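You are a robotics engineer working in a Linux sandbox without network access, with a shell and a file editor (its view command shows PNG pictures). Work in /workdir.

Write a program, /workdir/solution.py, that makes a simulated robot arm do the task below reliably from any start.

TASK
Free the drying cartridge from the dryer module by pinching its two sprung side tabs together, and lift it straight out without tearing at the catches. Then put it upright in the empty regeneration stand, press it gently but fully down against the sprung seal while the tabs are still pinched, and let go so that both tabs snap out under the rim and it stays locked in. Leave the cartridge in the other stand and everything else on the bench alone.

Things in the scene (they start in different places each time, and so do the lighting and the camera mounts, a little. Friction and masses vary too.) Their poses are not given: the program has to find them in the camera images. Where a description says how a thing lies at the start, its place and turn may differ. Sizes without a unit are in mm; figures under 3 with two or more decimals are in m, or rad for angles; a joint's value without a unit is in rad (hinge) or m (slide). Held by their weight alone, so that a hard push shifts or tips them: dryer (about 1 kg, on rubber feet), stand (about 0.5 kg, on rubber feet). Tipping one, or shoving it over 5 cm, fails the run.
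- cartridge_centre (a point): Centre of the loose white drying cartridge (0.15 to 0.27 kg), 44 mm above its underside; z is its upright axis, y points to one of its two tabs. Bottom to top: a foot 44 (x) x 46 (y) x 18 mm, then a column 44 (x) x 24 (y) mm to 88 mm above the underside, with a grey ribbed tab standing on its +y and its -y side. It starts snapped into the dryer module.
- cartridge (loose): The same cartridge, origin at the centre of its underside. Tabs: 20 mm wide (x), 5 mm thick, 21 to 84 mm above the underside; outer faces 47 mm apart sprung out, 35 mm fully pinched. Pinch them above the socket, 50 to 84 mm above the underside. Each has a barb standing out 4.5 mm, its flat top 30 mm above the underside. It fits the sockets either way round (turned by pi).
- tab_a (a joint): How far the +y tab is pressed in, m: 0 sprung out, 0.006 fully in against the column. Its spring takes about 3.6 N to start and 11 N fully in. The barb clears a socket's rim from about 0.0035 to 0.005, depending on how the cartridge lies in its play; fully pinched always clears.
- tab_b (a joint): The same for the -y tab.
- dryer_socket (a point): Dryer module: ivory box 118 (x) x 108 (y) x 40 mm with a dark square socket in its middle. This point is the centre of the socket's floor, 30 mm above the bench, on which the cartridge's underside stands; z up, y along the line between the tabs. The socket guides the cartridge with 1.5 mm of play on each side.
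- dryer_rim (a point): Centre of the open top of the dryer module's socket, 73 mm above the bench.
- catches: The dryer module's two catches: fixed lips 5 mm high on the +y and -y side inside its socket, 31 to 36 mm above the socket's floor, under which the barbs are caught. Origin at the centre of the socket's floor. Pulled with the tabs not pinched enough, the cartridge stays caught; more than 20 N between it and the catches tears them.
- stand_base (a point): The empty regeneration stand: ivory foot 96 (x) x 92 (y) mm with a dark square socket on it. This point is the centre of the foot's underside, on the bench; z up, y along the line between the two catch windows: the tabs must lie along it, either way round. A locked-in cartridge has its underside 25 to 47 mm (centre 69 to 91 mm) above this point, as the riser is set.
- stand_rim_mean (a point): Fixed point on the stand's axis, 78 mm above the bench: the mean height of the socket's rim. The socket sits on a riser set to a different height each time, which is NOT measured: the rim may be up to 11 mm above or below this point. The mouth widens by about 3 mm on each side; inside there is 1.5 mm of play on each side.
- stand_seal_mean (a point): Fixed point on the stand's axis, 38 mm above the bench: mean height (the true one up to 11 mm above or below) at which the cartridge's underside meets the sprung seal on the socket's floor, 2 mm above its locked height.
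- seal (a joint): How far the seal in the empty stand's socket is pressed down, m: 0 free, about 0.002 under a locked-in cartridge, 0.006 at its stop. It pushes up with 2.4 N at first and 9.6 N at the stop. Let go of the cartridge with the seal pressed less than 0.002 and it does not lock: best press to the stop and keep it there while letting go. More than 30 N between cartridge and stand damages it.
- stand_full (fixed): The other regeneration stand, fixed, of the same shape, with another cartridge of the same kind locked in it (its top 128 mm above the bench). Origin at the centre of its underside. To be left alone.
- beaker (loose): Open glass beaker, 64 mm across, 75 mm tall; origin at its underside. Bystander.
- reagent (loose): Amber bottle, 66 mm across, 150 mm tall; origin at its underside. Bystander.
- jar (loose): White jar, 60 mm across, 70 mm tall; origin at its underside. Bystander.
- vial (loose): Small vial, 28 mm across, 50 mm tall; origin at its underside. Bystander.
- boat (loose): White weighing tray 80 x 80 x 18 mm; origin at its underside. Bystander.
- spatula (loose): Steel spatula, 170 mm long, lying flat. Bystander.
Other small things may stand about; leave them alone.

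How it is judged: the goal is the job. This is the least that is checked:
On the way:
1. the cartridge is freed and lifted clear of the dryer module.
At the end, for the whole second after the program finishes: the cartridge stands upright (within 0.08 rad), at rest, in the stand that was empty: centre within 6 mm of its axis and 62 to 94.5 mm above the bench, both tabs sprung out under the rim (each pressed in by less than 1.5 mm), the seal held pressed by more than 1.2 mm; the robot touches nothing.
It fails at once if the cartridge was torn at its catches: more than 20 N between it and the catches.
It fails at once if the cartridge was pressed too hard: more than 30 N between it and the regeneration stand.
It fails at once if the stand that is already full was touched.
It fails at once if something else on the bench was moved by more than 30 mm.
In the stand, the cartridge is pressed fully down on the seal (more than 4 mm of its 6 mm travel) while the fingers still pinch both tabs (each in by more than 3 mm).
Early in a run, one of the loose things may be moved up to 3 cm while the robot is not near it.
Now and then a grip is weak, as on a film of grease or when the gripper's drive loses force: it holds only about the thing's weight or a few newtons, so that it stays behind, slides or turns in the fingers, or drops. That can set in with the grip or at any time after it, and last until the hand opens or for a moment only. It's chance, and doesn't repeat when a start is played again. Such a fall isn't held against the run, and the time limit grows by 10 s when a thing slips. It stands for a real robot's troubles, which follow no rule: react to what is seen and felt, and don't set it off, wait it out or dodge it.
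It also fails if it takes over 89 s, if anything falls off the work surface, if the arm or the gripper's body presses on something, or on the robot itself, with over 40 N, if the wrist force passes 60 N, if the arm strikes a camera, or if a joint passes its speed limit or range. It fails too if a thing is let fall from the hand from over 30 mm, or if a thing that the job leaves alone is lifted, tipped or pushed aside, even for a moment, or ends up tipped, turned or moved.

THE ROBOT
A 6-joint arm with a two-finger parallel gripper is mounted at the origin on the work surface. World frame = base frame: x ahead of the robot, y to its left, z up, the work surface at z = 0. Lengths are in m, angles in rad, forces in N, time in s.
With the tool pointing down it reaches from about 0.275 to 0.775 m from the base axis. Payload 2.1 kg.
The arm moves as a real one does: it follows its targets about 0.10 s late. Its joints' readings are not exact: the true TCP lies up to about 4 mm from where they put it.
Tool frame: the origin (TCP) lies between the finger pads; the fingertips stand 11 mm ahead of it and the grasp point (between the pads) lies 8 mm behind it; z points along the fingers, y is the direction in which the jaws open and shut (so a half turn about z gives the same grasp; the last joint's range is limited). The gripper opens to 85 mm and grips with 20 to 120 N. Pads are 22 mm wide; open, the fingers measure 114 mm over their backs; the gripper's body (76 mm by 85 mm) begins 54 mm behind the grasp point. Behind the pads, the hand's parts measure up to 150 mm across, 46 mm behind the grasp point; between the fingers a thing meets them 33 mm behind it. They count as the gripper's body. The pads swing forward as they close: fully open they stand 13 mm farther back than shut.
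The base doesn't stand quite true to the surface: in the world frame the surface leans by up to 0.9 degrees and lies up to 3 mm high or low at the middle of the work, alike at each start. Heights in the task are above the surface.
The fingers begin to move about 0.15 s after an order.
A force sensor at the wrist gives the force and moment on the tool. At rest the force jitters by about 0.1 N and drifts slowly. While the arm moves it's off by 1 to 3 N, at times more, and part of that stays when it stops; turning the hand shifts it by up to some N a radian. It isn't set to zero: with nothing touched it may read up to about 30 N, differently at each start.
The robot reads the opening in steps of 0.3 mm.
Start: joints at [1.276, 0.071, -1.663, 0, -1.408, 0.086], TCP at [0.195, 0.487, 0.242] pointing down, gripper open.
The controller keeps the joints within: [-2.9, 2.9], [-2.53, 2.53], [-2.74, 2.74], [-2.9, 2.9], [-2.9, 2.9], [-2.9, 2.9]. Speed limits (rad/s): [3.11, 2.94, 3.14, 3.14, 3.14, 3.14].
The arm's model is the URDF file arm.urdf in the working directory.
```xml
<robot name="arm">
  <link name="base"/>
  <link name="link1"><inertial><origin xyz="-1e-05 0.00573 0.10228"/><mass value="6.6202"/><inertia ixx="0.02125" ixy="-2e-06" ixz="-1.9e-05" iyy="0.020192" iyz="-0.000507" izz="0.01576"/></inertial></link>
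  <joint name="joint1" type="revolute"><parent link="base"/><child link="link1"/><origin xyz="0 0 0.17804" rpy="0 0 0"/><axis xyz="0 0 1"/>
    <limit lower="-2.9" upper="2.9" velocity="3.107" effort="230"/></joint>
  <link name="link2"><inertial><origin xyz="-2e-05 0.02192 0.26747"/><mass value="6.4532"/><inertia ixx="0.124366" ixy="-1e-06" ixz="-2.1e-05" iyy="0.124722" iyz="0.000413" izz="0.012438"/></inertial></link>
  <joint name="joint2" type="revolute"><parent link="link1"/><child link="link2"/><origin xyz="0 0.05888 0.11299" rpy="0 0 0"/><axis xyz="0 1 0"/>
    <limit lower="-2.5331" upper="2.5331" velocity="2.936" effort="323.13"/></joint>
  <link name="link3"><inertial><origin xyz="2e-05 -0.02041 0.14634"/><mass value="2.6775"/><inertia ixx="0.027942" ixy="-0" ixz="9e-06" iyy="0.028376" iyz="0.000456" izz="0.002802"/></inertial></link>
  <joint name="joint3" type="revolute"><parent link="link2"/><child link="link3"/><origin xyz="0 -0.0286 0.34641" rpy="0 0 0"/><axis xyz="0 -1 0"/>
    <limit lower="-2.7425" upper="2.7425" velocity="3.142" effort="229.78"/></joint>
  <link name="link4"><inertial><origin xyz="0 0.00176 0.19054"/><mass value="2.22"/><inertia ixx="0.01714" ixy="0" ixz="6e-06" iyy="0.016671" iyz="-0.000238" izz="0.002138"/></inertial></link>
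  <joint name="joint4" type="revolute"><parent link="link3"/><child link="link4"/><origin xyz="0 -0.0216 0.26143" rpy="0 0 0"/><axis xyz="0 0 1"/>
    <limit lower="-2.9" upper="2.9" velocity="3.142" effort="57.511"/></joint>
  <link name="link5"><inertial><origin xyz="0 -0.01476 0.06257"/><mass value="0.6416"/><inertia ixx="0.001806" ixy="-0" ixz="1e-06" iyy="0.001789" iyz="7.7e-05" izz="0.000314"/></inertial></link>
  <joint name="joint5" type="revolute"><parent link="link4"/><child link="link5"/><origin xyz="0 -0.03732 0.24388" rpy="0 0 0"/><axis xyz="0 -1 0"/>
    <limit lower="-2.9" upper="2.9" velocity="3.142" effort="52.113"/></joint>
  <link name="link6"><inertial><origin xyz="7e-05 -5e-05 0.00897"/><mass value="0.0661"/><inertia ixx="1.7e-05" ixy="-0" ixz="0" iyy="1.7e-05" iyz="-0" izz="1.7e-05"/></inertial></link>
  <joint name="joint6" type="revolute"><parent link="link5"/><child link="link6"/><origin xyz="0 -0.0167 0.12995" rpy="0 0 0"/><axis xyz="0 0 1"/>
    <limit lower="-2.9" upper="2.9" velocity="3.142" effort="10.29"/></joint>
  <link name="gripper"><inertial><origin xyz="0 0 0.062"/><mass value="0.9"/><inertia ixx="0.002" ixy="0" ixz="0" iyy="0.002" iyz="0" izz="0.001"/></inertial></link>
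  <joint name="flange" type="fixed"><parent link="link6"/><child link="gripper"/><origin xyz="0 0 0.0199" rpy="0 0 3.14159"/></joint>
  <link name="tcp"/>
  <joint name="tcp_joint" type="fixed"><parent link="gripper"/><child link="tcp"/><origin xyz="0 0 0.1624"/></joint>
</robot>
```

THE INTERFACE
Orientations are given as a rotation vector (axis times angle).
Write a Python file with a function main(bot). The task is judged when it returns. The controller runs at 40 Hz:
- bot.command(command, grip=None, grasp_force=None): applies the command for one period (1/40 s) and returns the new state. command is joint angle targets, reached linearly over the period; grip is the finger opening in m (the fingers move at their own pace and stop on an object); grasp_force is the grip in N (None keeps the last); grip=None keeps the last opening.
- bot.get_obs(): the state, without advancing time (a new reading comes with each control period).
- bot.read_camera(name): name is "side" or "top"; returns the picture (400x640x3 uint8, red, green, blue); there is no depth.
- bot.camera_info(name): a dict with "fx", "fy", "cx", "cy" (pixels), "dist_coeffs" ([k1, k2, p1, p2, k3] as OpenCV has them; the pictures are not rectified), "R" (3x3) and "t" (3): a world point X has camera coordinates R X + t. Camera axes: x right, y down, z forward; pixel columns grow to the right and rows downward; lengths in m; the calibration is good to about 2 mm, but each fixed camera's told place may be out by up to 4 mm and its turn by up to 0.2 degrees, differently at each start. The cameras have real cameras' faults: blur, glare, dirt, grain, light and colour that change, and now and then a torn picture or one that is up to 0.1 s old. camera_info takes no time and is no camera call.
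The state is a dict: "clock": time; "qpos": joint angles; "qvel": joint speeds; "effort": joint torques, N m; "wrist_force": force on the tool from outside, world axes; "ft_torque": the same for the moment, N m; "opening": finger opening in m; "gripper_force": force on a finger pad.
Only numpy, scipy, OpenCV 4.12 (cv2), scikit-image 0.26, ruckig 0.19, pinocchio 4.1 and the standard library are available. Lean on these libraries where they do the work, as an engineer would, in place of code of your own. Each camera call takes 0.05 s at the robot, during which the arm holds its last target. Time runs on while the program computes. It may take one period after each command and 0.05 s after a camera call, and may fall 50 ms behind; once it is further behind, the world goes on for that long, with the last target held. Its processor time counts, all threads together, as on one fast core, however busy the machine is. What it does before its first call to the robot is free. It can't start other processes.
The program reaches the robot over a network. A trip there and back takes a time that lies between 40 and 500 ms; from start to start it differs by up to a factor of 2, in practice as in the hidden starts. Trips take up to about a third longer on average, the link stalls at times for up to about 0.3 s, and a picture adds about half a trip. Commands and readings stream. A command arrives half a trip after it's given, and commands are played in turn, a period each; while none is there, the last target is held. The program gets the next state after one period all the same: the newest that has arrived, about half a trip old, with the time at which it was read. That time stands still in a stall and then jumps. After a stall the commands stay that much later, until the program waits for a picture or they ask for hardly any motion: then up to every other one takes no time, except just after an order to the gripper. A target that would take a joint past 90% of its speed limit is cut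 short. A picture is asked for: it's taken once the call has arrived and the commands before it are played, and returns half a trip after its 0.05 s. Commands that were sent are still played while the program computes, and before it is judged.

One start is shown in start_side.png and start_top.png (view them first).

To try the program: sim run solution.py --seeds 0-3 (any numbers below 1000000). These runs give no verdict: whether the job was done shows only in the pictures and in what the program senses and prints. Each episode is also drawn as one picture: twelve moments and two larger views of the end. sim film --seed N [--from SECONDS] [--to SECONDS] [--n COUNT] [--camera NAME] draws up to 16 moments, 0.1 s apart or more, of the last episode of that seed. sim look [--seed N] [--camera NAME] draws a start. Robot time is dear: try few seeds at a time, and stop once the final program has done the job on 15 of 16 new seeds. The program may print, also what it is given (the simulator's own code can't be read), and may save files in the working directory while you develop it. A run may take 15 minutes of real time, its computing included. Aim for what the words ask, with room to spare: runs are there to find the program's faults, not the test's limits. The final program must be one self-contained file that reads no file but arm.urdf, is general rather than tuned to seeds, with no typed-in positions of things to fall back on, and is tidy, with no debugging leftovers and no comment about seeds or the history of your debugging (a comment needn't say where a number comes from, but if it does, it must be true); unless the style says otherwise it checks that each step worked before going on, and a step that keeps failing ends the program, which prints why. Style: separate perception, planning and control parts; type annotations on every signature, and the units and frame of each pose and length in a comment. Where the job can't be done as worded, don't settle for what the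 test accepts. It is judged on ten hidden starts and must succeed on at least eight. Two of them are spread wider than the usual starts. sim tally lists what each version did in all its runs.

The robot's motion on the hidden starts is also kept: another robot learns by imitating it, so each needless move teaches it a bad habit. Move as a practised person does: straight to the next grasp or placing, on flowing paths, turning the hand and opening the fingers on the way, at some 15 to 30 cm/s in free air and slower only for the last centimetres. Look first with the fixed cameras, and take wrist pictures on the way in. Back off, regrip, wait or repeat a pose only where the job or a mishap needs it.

View /workdir/start_side.png

View /workdir/start_top.png

```bash
cd /workdir; ls -la; sim --help; cat arm.urdf | head -50; nproc; python3 --version
```

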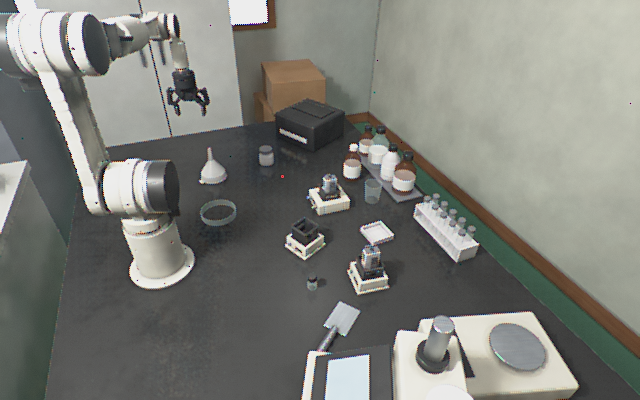

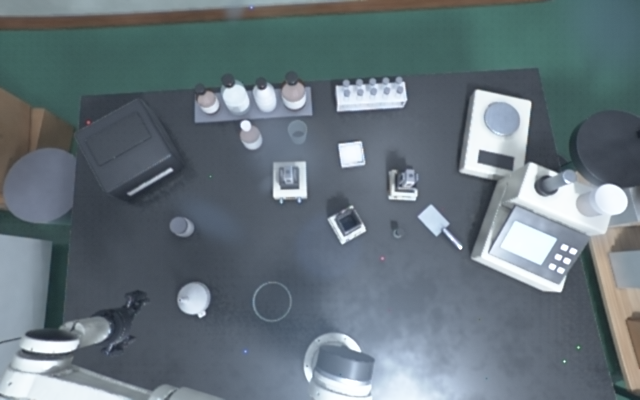

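```text
total 636
drwxr-xr-x  3 agent agent   4096 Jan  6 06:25 .
drwxr-xr-x 23 root  root    4096 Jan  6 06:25 ..
-rw-r--r--  1 agent agent   3038 Jan  1  1970 arm.urdf
drwxr-xr-x  2 agent agent   4096 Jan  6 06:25 pics
-rw-r--r--  1 agent agent 357849 Jan  1  1970 start_side.png
-rw-r--r--  1 agent agent 272629 Jan  1  1970 start_top.png
usage: sim [-h] {run,look,film,tally} ...

positional arguments:
  {run,look,film,tally}

options:
  -h, --help            show this help message and exit
<robot name="arm">
  <link name="base"/>
  <link name="link1"><inertial><origin xyz="-1e-05 0.00573 0.10228"/><mass value="6.6202"/><inertia ixx="0.02125" ixy="-2e-06" ixz="-1.9e-05" iyy="0.020192" iyz="-0.000507" izz="0.01576"/></inertial></link>
  <joint name="joint1" type="revolute"><parent link="base"/><child link="link1"/><origin xyz="0 0 0.17804" rpy="0 0 0"/><axis xyz="0 0 1"/>
    <limit lower="-2.9" upper="2.9" velocity="3.107" effort="230"/></joint>
  <link name="link2"><inertial><origin xyz="-2e-05 0.02192 0.26747"/><mass value="6.4532"/><inertia ixx="0.124366" ixy="-1e-06" ixz="-2.1e-05" iyy="0.124722" iyz="0.000413" izz="0.012438"/></inertial></link>
  <joint name="joint2" type="revolute"><parent link="link1"/><child link="link2"/><origin xyz="0 0.05888 0.11299" rpy="0 0 0"/><axis xyz="0 1 0"/>
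    <limit lower="-2.5331" upper="2.5331" velocity="2.936" effort="323.13"/></joint>
  <link name="link3"><inertial><origin xyz="2e-05 -0.02041 0.14634"/><mass value="2.6775"/><inertia ixx="0.027942" ixy="-0" ixz="9e-06" iyy="0.028376" iyz="0.000456" izz="0.002802"/></inertial></link>
  <joint name="joint3" type="revolute"><parent link="link2"/><child link="link3"/><origin xyz="0 -0.0286 0.34641" rpy="0 0 0"/><axis xyz="0 -1 0"/>
    <limit lower="-2.7425" upper="2.7425" velocity="3.142" effort="229.78"/></joint>
  <link name="link4"><inertial><origin xyz="0 0.00176 0.19054"/><mass value="2.22"/><inertia ixx="0.01714" ixy="0" ixz="6e-06" iyy="0.016671" iyz="-0.000238" izz="0.002138"/></inertial></link>
  <joint name="joint4" type="revolute"><parent link="link3"/><child link="link4"/><origin xyz="0 -0.0216 0.26143" rpy="0 0 0"/><axis xyz="0 0 1"/>
    <limit lower="-2.9" upper="2.9" velocity="3.142" effort="57.511"/></joint>
  <link name="link5"><inertial><origin xyz="0 -0.01476 0.06257"/><mass value="0.6416"/><inertia ixx="0.001806" ixy="-0" ixz="1e-06" iyy="0.001789" iyz="7.7e-05" izz="0.000314"/></inertial></link>
  <joint name="joint5" type="revolute"><parent link="link4"/><child link="link5"/><origin xyz="0 -0.03732 0.24388" rpy="0 0 0"/><axis xyz="0 -1 0"/>
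    <limit lower="-2.9" upper="2.9" velocity="3.142" effort="52.113"/></joint>
  <link name="link6"><inertial><origin xyz="7e-05 -5e-05 0.00897"/><mass value="0.0661"/><inertia ixx="1.7e-05" ixy="-0" ixz="0" iyy="1.7e-05" iyz="-0" izz="1.7e-05"/></inertial></link>
  <joint name="joint6" type="revolute"><parent link="link5"/><child link="link6"/><origin xyz="0 -0.0167 0.12995" rpy="0 0 0"/><axis xyz="0 0 1"/>
    <limit lower="-2.9" upper="2.9" velocity="3.142" effort="10.29"/></joint>
  <link name="gripper"><inertial><origin xyz="0 0 0.062"/><mass value="0.9"/><inertia ixx="0.002" ixy="0" ixz="0" iyy="0.002" iyz="0" izz="0.001"/></inertial></link>
  <joint name="flange" type="fixed"><parent link="link6"/><child link="gripper"/><origin xyz="0 0 0.0199" rpy="0 0 3.14159"/></joint>
  <link name="tcp"/>
  <joint name="tcp_joint" type="fixed"><parent link="gripper"/><child link="tcp"/><origin xyz="0 0 0.1624"/></joint>
</robot>4
Python 3.13.15
```

```bash
cd /workdir; for c in run look film tally; do sim $c --help; done; ls pics; sim tally; python3 -c "
import cv2
for n,(x0,y0,x1,y1) in dict(side=(270,160,410,300),top=(260,140,440,260)).items():
    im=cv2.imread(f'start_{n}.png')[y0:y1,x0:x1]
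    cv2.imwrite(f'/tmp/z_{n}.png',cv2.resize(im,None,fx=7,fy=7,interpolation=cv2.INTER_CUBIC))
"; pip list 2>/dev/null
```

View /tmp/z_side.png

View /tmp/z_top.png

```text
usage: sim run [-h] [--seeds SEEDS] [--film] program

positional arguments:
  program

options:
  -h, --help     show this help message and exit
  --seeds SEEDS
  --film
usage: sim look [-h] [--seed SEED] [--camera CAMERA]

options:
  -h, --help       show this help message and exit
  --seed SEED
  --camera CAMERA
usage: sim film [-h] [--seed SEED] [--from START] [--to STOP] [--n N]
                [--camera CAMERA]

options:
  -h, --help       show this help message and exit
  --seed SEED
  --from START
  --to STOP
  --n N
  --camera CAMERA
usage: sim tally [-h] [program]

positional arguments:
  program

options:
  -h, --help  show this help message and exit
no runs yet
```

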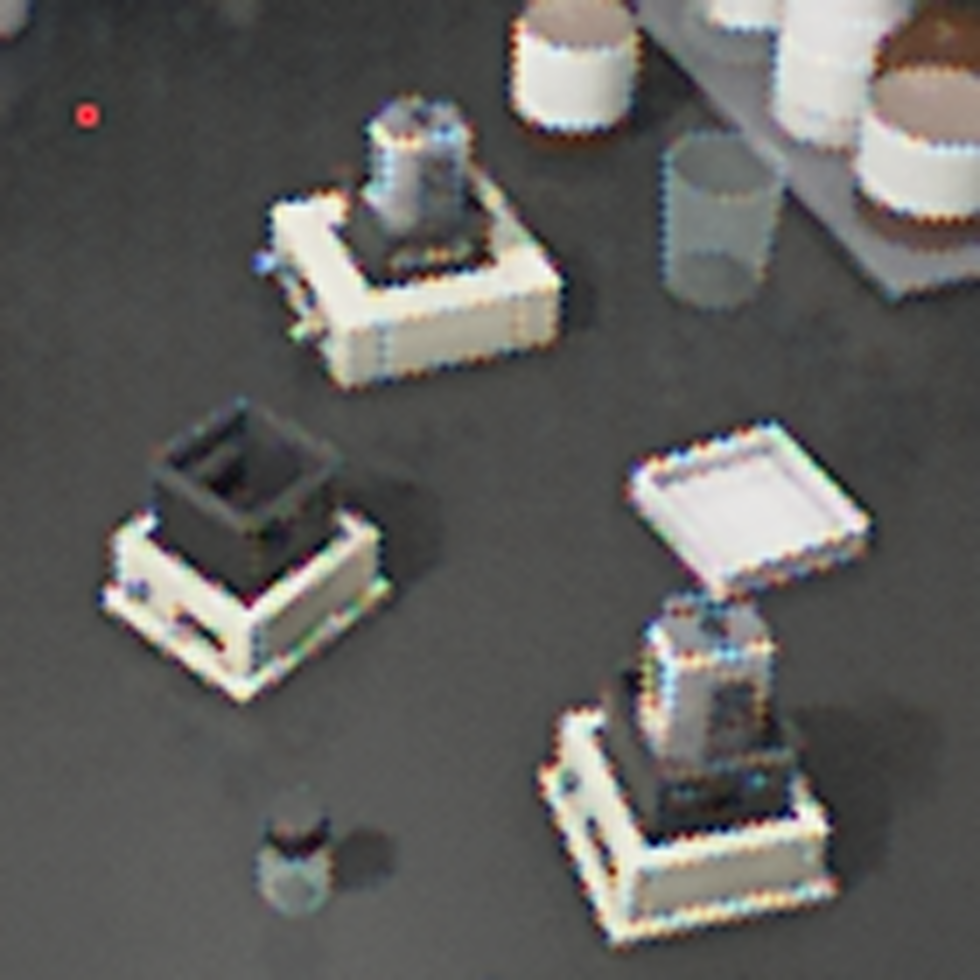

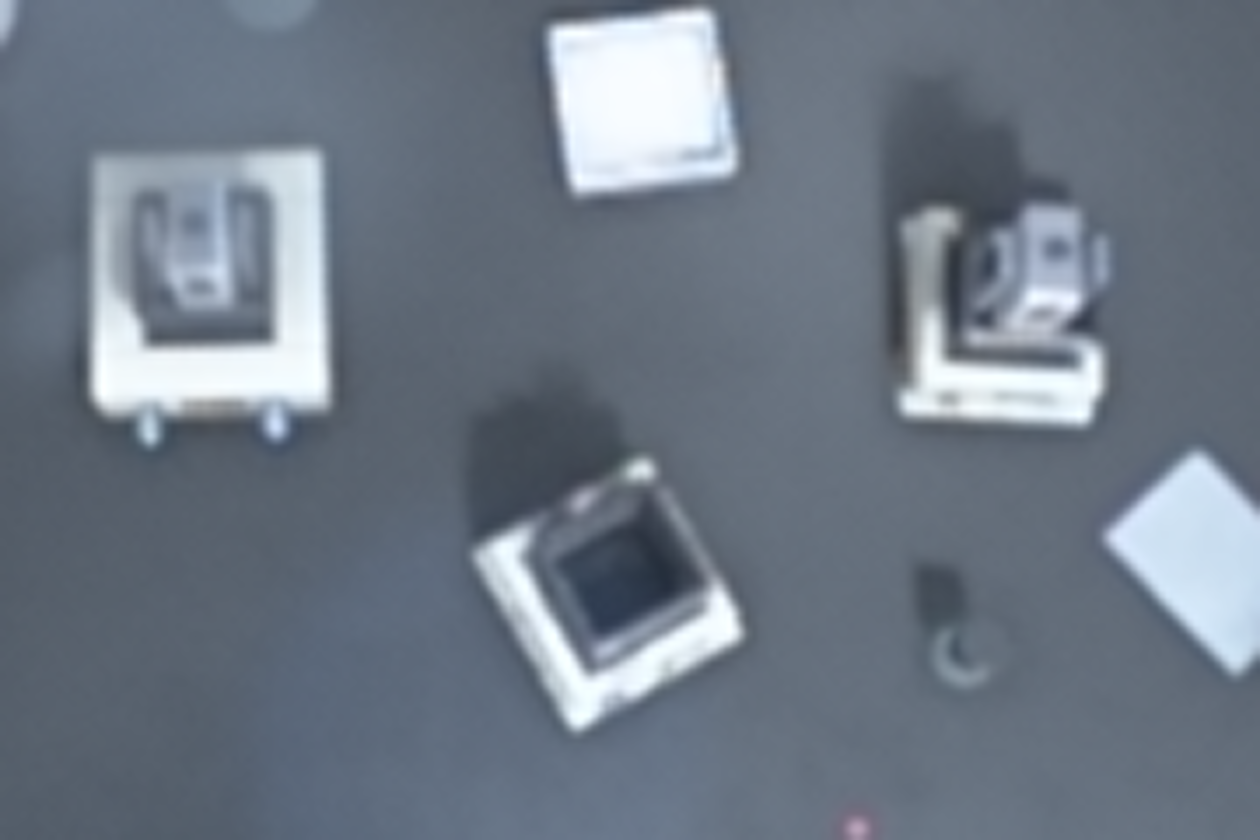

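```bash
cd /workdir; time sim look --seed 1; sim look --seed 1 --camera top; ls -la pics; python3 -c "
import cv2,glob
for f in glob.glob('pics/*'): print(f,cv2.imread(f).shape)"
```

```text
picture: /workdir/pics/look_1.png
picture: /workdir/pics/look_2.png
total 620
drwxr-xr-x 2 agent agent   4096 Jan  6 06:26 .
drwxr-xr-x 3 agent agent   4096 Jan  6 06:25 ..
-rw-r--r-- 1 agent agent 348613 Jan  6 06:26 look_1.png
-rw-r--r-- 1 agent agent 272873 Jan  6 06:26 look_2.png
pics/look_1.png (400, 640, 3)
pics/look_2.png (400, 640, 3)

real	0m8.120s
user	0m0.068s
sys	0m0.028s
```

```bash
cd /workdir; mkdir -p dev data; cat > dev/capture.py <<'E'
import numpy as np, pickle, time, os, glob
def main(bot):
    o=bot.get_obs(); print({k:np.round(v,3) for k,v in o.items()})
    d={'info':{c:bot.camera_info(c) for c in('side','top')},'im':{'side':[],'top':[]}}
    for i in range(2):
        for c in('top','side'):
            d['im'][c].append(bot.read_camera(c)); print(c,bot.get_obs()['clock'],end='; ')
    n=len(glob.glob('data/c*.pkl'))
    fn=f"data/c_{abs(hash(tuple(np.round(d['info']['top']['t'],6))))%10**8}.pkl"
    pickle.dump(d,open(fn,'wb')); print(fn)
    print(d['info'])
E
time sim run dev/capture.py --seeds 0-3; ls data pics
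```

```text
seed 0: ran (2.47 s)
  peaks (forces smoothed over 0.04 s; joint_speed as a share of its limit): {'wrist_N': 0.03, 'joint_speed': 0.0}
  printed:
    {'clock': np.float64(0.0), 'qpos': array([ 1.276,  0.071, -1.664,  0.   , -1.408,  0.086]), 'qvel': array([ 0.001, -0.001, -0.001, -0.001, -0.002, -0.   ]), 'effort': array([-2.4000e-02, -2.7606e+01,  2.1430e+01, -8.4300e-01,  9.0000e-03,
            2.1000e-02]), 'wrist_force': array([ 2.592,  4.91 , -8.22 ]), 'ft_torque': array([ 0.119, -0.151, -0.052]), 'gripper_force': np.float64(0.0), 'opening': np.float64(0.085)}
    top 0.2083; side 0.525; top 0.7917; side 1.075; data/c_68017632.pkl
    {'side': {'fx': 381.4611111111111, 'fy': 381.4611111111111, 'cx': 319.5, 'cy': 199.5, 'dist_coeffs': array([-0.,  0.,  0.,  0.,  0.]), 'R': array([[ 0.9201065 , -0.39160011,  0.007307  ],
           [-0.2306682 , -0.55686852, -0.79792834],
           [ 0.31653786,  0.73249356, -0.60270803]]), 't': array([-0.48065302,  0.18707042,  1.12793716])}, 'top': {'fx': 363.35555555555555, 'fy': 363.35555555555555, 'cx': 319.5, 'cy': 199.5, 'dist_coeffs': array([-0.05,  0.06,  0.  ,  0.  ,  0.  ]), 'R': array([[-0.02258843, -0.99974184,  0.00245465],
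           [-0.97421691,  0.02146028, -0.22459045],
           [ 0.22447979, -0.00746451, -0.97445015]]), 't': array([0.02435933, 0.5266721 , 1.09515939])}}
seed 1: ran (2.47 s)
  peaks (forces smoothed over 0.04 s; joint_speed as a share of its limit): {'wrist_N': 0.03, 'joint_speed': 0.0}
  printed:
    {'clock': np.float64(0.0), 'qpos': array([ 1.277,  0.071, -1.664,  0.   , -1.408,  0.087]), 'qvel': array([-0.   ,  0.   , -0.001, -0.   ,  0.001,  0.001]), 'effort': array([-1.3000e-02, -2.7675e+01,  2.1456e+01, -8.3500e-01,  6.6000e-02,
            4.9000e-02]), 'wrist_force': array([ 0.711, -4.732, -2.121]), 'ft_torque': array([-0.044,  0.024, -0.056]), 'gripper_force': np.float64(0.0), 'opening': np.float64(0.085)}
    top 0.2; side 0.4917; top 0.775; side 1.0917; data/c_83202261.pkl
    {'side': {'fx': 381.4611111111111, 'fy': 381.4611111111111, 'cx': 319.5, 'cy': 199.5, 'dist_coeffs': array([-0.,  0.,  0.,  0.,  0.]), 'R': array([[ 0.91148574, -0.4107226 , -0.02237599],
           [-0.26743165, -0.55040253, -0.7909092 ],
           [ 0.31252848,  0.72688651, -0.61152428]]), 't': array([-0.46551964,  0.21091077,  1.12884456])}, 'top': {'fx': 363.35555555555555, 'fy': 363.35555555555555, 'cx': 319.5, 'cy': 199.5, 'dist_coeffs': array([-0.05,  0.06,  0.  ,  0.  ,  0.  ]), 'R': array([[-0.03847155, -0.9992516 , -0.00402139],
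           [-0.97200435,  0.03835542, -0.23181114],
           [ 0.23179189, -0.00500932, -0.9727525 ]]), 't': array([0.0457081 , 0.52460596, 1.11668594])}}
seed 2: ran (2.58 s)
  peaks (forces smoothed over 0.04 s; joint_speed as a share of its limit): {'wrist_N': 0.03, 'joint_speed': 0.0}
  printed:
    {'clock': np.float64(0.0), 'qpos': array([ 1.277,  0.071, -1.664,  0.   , -1.408,  0.087]), 'qvel': array([-0.001, -0.001,  0.001,  0.   ,  0.   , -0.001]), 'effort': array([-2.4000e-02, -2.7721e+01,  2.1428e+01, -8.4400e-01,  1.3000e-02,
           -3.8000e-02]), 'wrist_force': array([-0.194, -1.761, -7.068]), 'ft_torque': array([ 0.065,  0.095, -0.024]), 'gripper_force': np.float64(0.0), 'opening': np.float64(0.085)}
    top 0.2167; side 0.5583; top 0.8833; side 1.1917; data/c_11631031.pkl
    {'side': {'fx': 381.4611111111111, 'fy': 381.4611111111111, 'cx': 319.5, 'cy': 199.5, 'dist_coeffs': array([-0.,  0.,  0.,  0.,  0.]), 'R': array([[ 0.9123737 , -0.40925483,  0.0092037 ],
           [-0.24962107, -0.57403177, -0.77985694],
           [ 0.32444344,  0.70922353, -0.62589012]]), 't': array([-0.48626496,  0.19535577,  1.13644401])}, 'top': {'fx': 363.35555555555555, 'fy': 363.35555555555555, 'cx': 319.5, 'cy': 199.5, 'dist_coeffs': array([-0.05,  0.06,  0.  ,  0.  ,  0.  ]), 'R': array([[-0.09489456, -0.99545471,  0.00805929],
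           [-0.96937274,  0.09055998, -0.22828792],
           [ 0.22652044, -0.02947573, -0.97356031]]), 't': array([0.06400096, 0.5265003 , 1.1209762 ])}}
seed 3: ran (2.87 s)
  peaks (forces smoothed over 0.04 s; joint_speed as a share of its limit): {'wrist_N': 0.03, 'joint_speed': 0.0}
  printed:
    {'clock': np.float64(0.0), 'qpos': array([ 1.277,  0.071, -1.664,  0.   , -1.408,  0.086]), 'qvel': array([-0.001,  0.   ,  0.   ,  0.   , -0.001, -0.001]), 'effort': array([-6.8000e-02, -2.7798e+01,  2.1416e+01, -7.8600e-01,  3.8000e-02,
           -7.0000e-03]), 'wrist_force': array([2.333, 0.029, 0.293]), 'ft_torque': array([-0.004, -0.03 , -0.011]), 'gripper_force': np.float64(0.0), 'opening': np.float64(0.085)}
    top 0.275; side 0.6583; top 1.0333; side 1.45; data/c_77489350.pkl
    {'side': {'fx': 381.4611111111111, 'fy': 381.4611111111111, 'cx': 319.5, 'cy': 199.5, 'dist_coeffs': array([-0.,  0.,  0.,  0.,  0.]), 'R': array([[ 0.91413863, -0.40531232,  0.00851372],
           [-0.23929624, -0.55642098, -0.79569655],
           [ 0.32724282,  0.72533966, -0.60563563]]), 't': array([-0.46582264,  0.1938218 ,  1.1130838 ])}, 'top': {'fx': 363.35555555555555, 'fy': 363.35555555555555, 'cx': 319.5, 'cy': 199.5, 'dist_coeffs': array([-0.05,  0.06,  0.  ,  0.  ,  0.  ]), 'R': array([[ 0.08959633, -0.99591554,  0.01116868],
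           [-0.97615477, -0.09003371, -0.19752416],
           [ 0.19772294,  0.00679508, -0.98023439]]), 't': array([-0.00622673,  0.51158494,  1.13367233])}}
4 run
data:
c_11631031.pkl
c_68017632.pkl
c_77489350.pkl
c_83202261.pkl

pics:
look_1.png
look_2.png

real	0m22.669s
user	0m0.056s
sys	0m0.032s
```

```bash
cd /workdir; mv data/c_68017632.pkl data/s0.pkl; mv data/c_83202261.pkl data/s1.pkl; mv data/c_11631031.pkl data/s2.pkl; mv data/c_77489350.pkl data/s3.pkl
sim run dev/capture.py --seeds 4-15 > /tmp/cap.txt; grep -o 'data/c_[0-9]*.pkl' /tmp/cap.txt | awk '{print "mv",$1,"data/s" NR+3 ".pkl"}' | sh; grep 'top 0' /tmp/cap.txt; ls data
cat > dev/mosaic.py <<'E'
import pickle,cv2,numpy as np
for c,(x0,y0,x1,y1) in dict(side=(200,110,480,340),top=(200,70,480,300)).items():
    ims=[pickle.load(open(f'data/s{i}.pkl','rb'))['im'][c][0][y0:y1,x0:x1,::-1] for i in range(16)]
    m=np.vstack([np.hstack(ims[4*r:4*r+4]) for r in range(4)])
    cv2.imwrite(f'/tmp/m_{c}.png',cv2.resize(m,None,fx=1.6,fy=1.6,interpolation=cv2.INTER_CUBIC))
E
python3 dev/mosaic.py
```

View /tmp/m_top.png

View /tmp/m_side.png

```text
    top 0.175; side 0.425; top 0.675; side 0.9083; data/c_94244144.pkl
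    top 0.275; side 0.6667; top 1.025; side 1.425; data/c_66609313.pkl
    top 0.1833; side 0.4417; top 0.6917; side 0.95; data/c_6536607.pkl
    top 0.2667; side 0.6167; top 1.0083; side 1.275; data/c_95213915.pkl
    top 0.2333; side 0.6; top 0.9; side 1.225; data/c_26796856.pkl
    top 0.1833; side 0.425; top 0.6667; side 0.9167; data/c_83386250.pkl
    top 0.2417; side 0.5583; top 0.8917; side 1.275; data/c_18401441.pkl
    top 0.2917; side 0.6833; top 1.0833; side 1.475; data/c_64300480.pkl
    top 0.2; side 0.55; top 0.8667; side 1.1833; data/c_21849470.pkl
    top 0.175; side 0.4333; top 0.6667; side 0.9167; data/c_58032228.pkl
    top 0.2833; side 0.7333; top 1.1167; side 1.5333; data/c_85825872.pkl
    top 0.2167; side 0.5167; top 0.8083; side 1.1083; data/c_73104236.pkl
s0.pkl
s1.pkl
s10.pkl
s11.pkl
s12.pkl
s13.pkl
s14.pkl
s15.pkl
s2.pkl
s3.pkl
s4.pkl
s5.pkl
s6.pkl
s7.pkl
s8.pkl
s9.pkl
```

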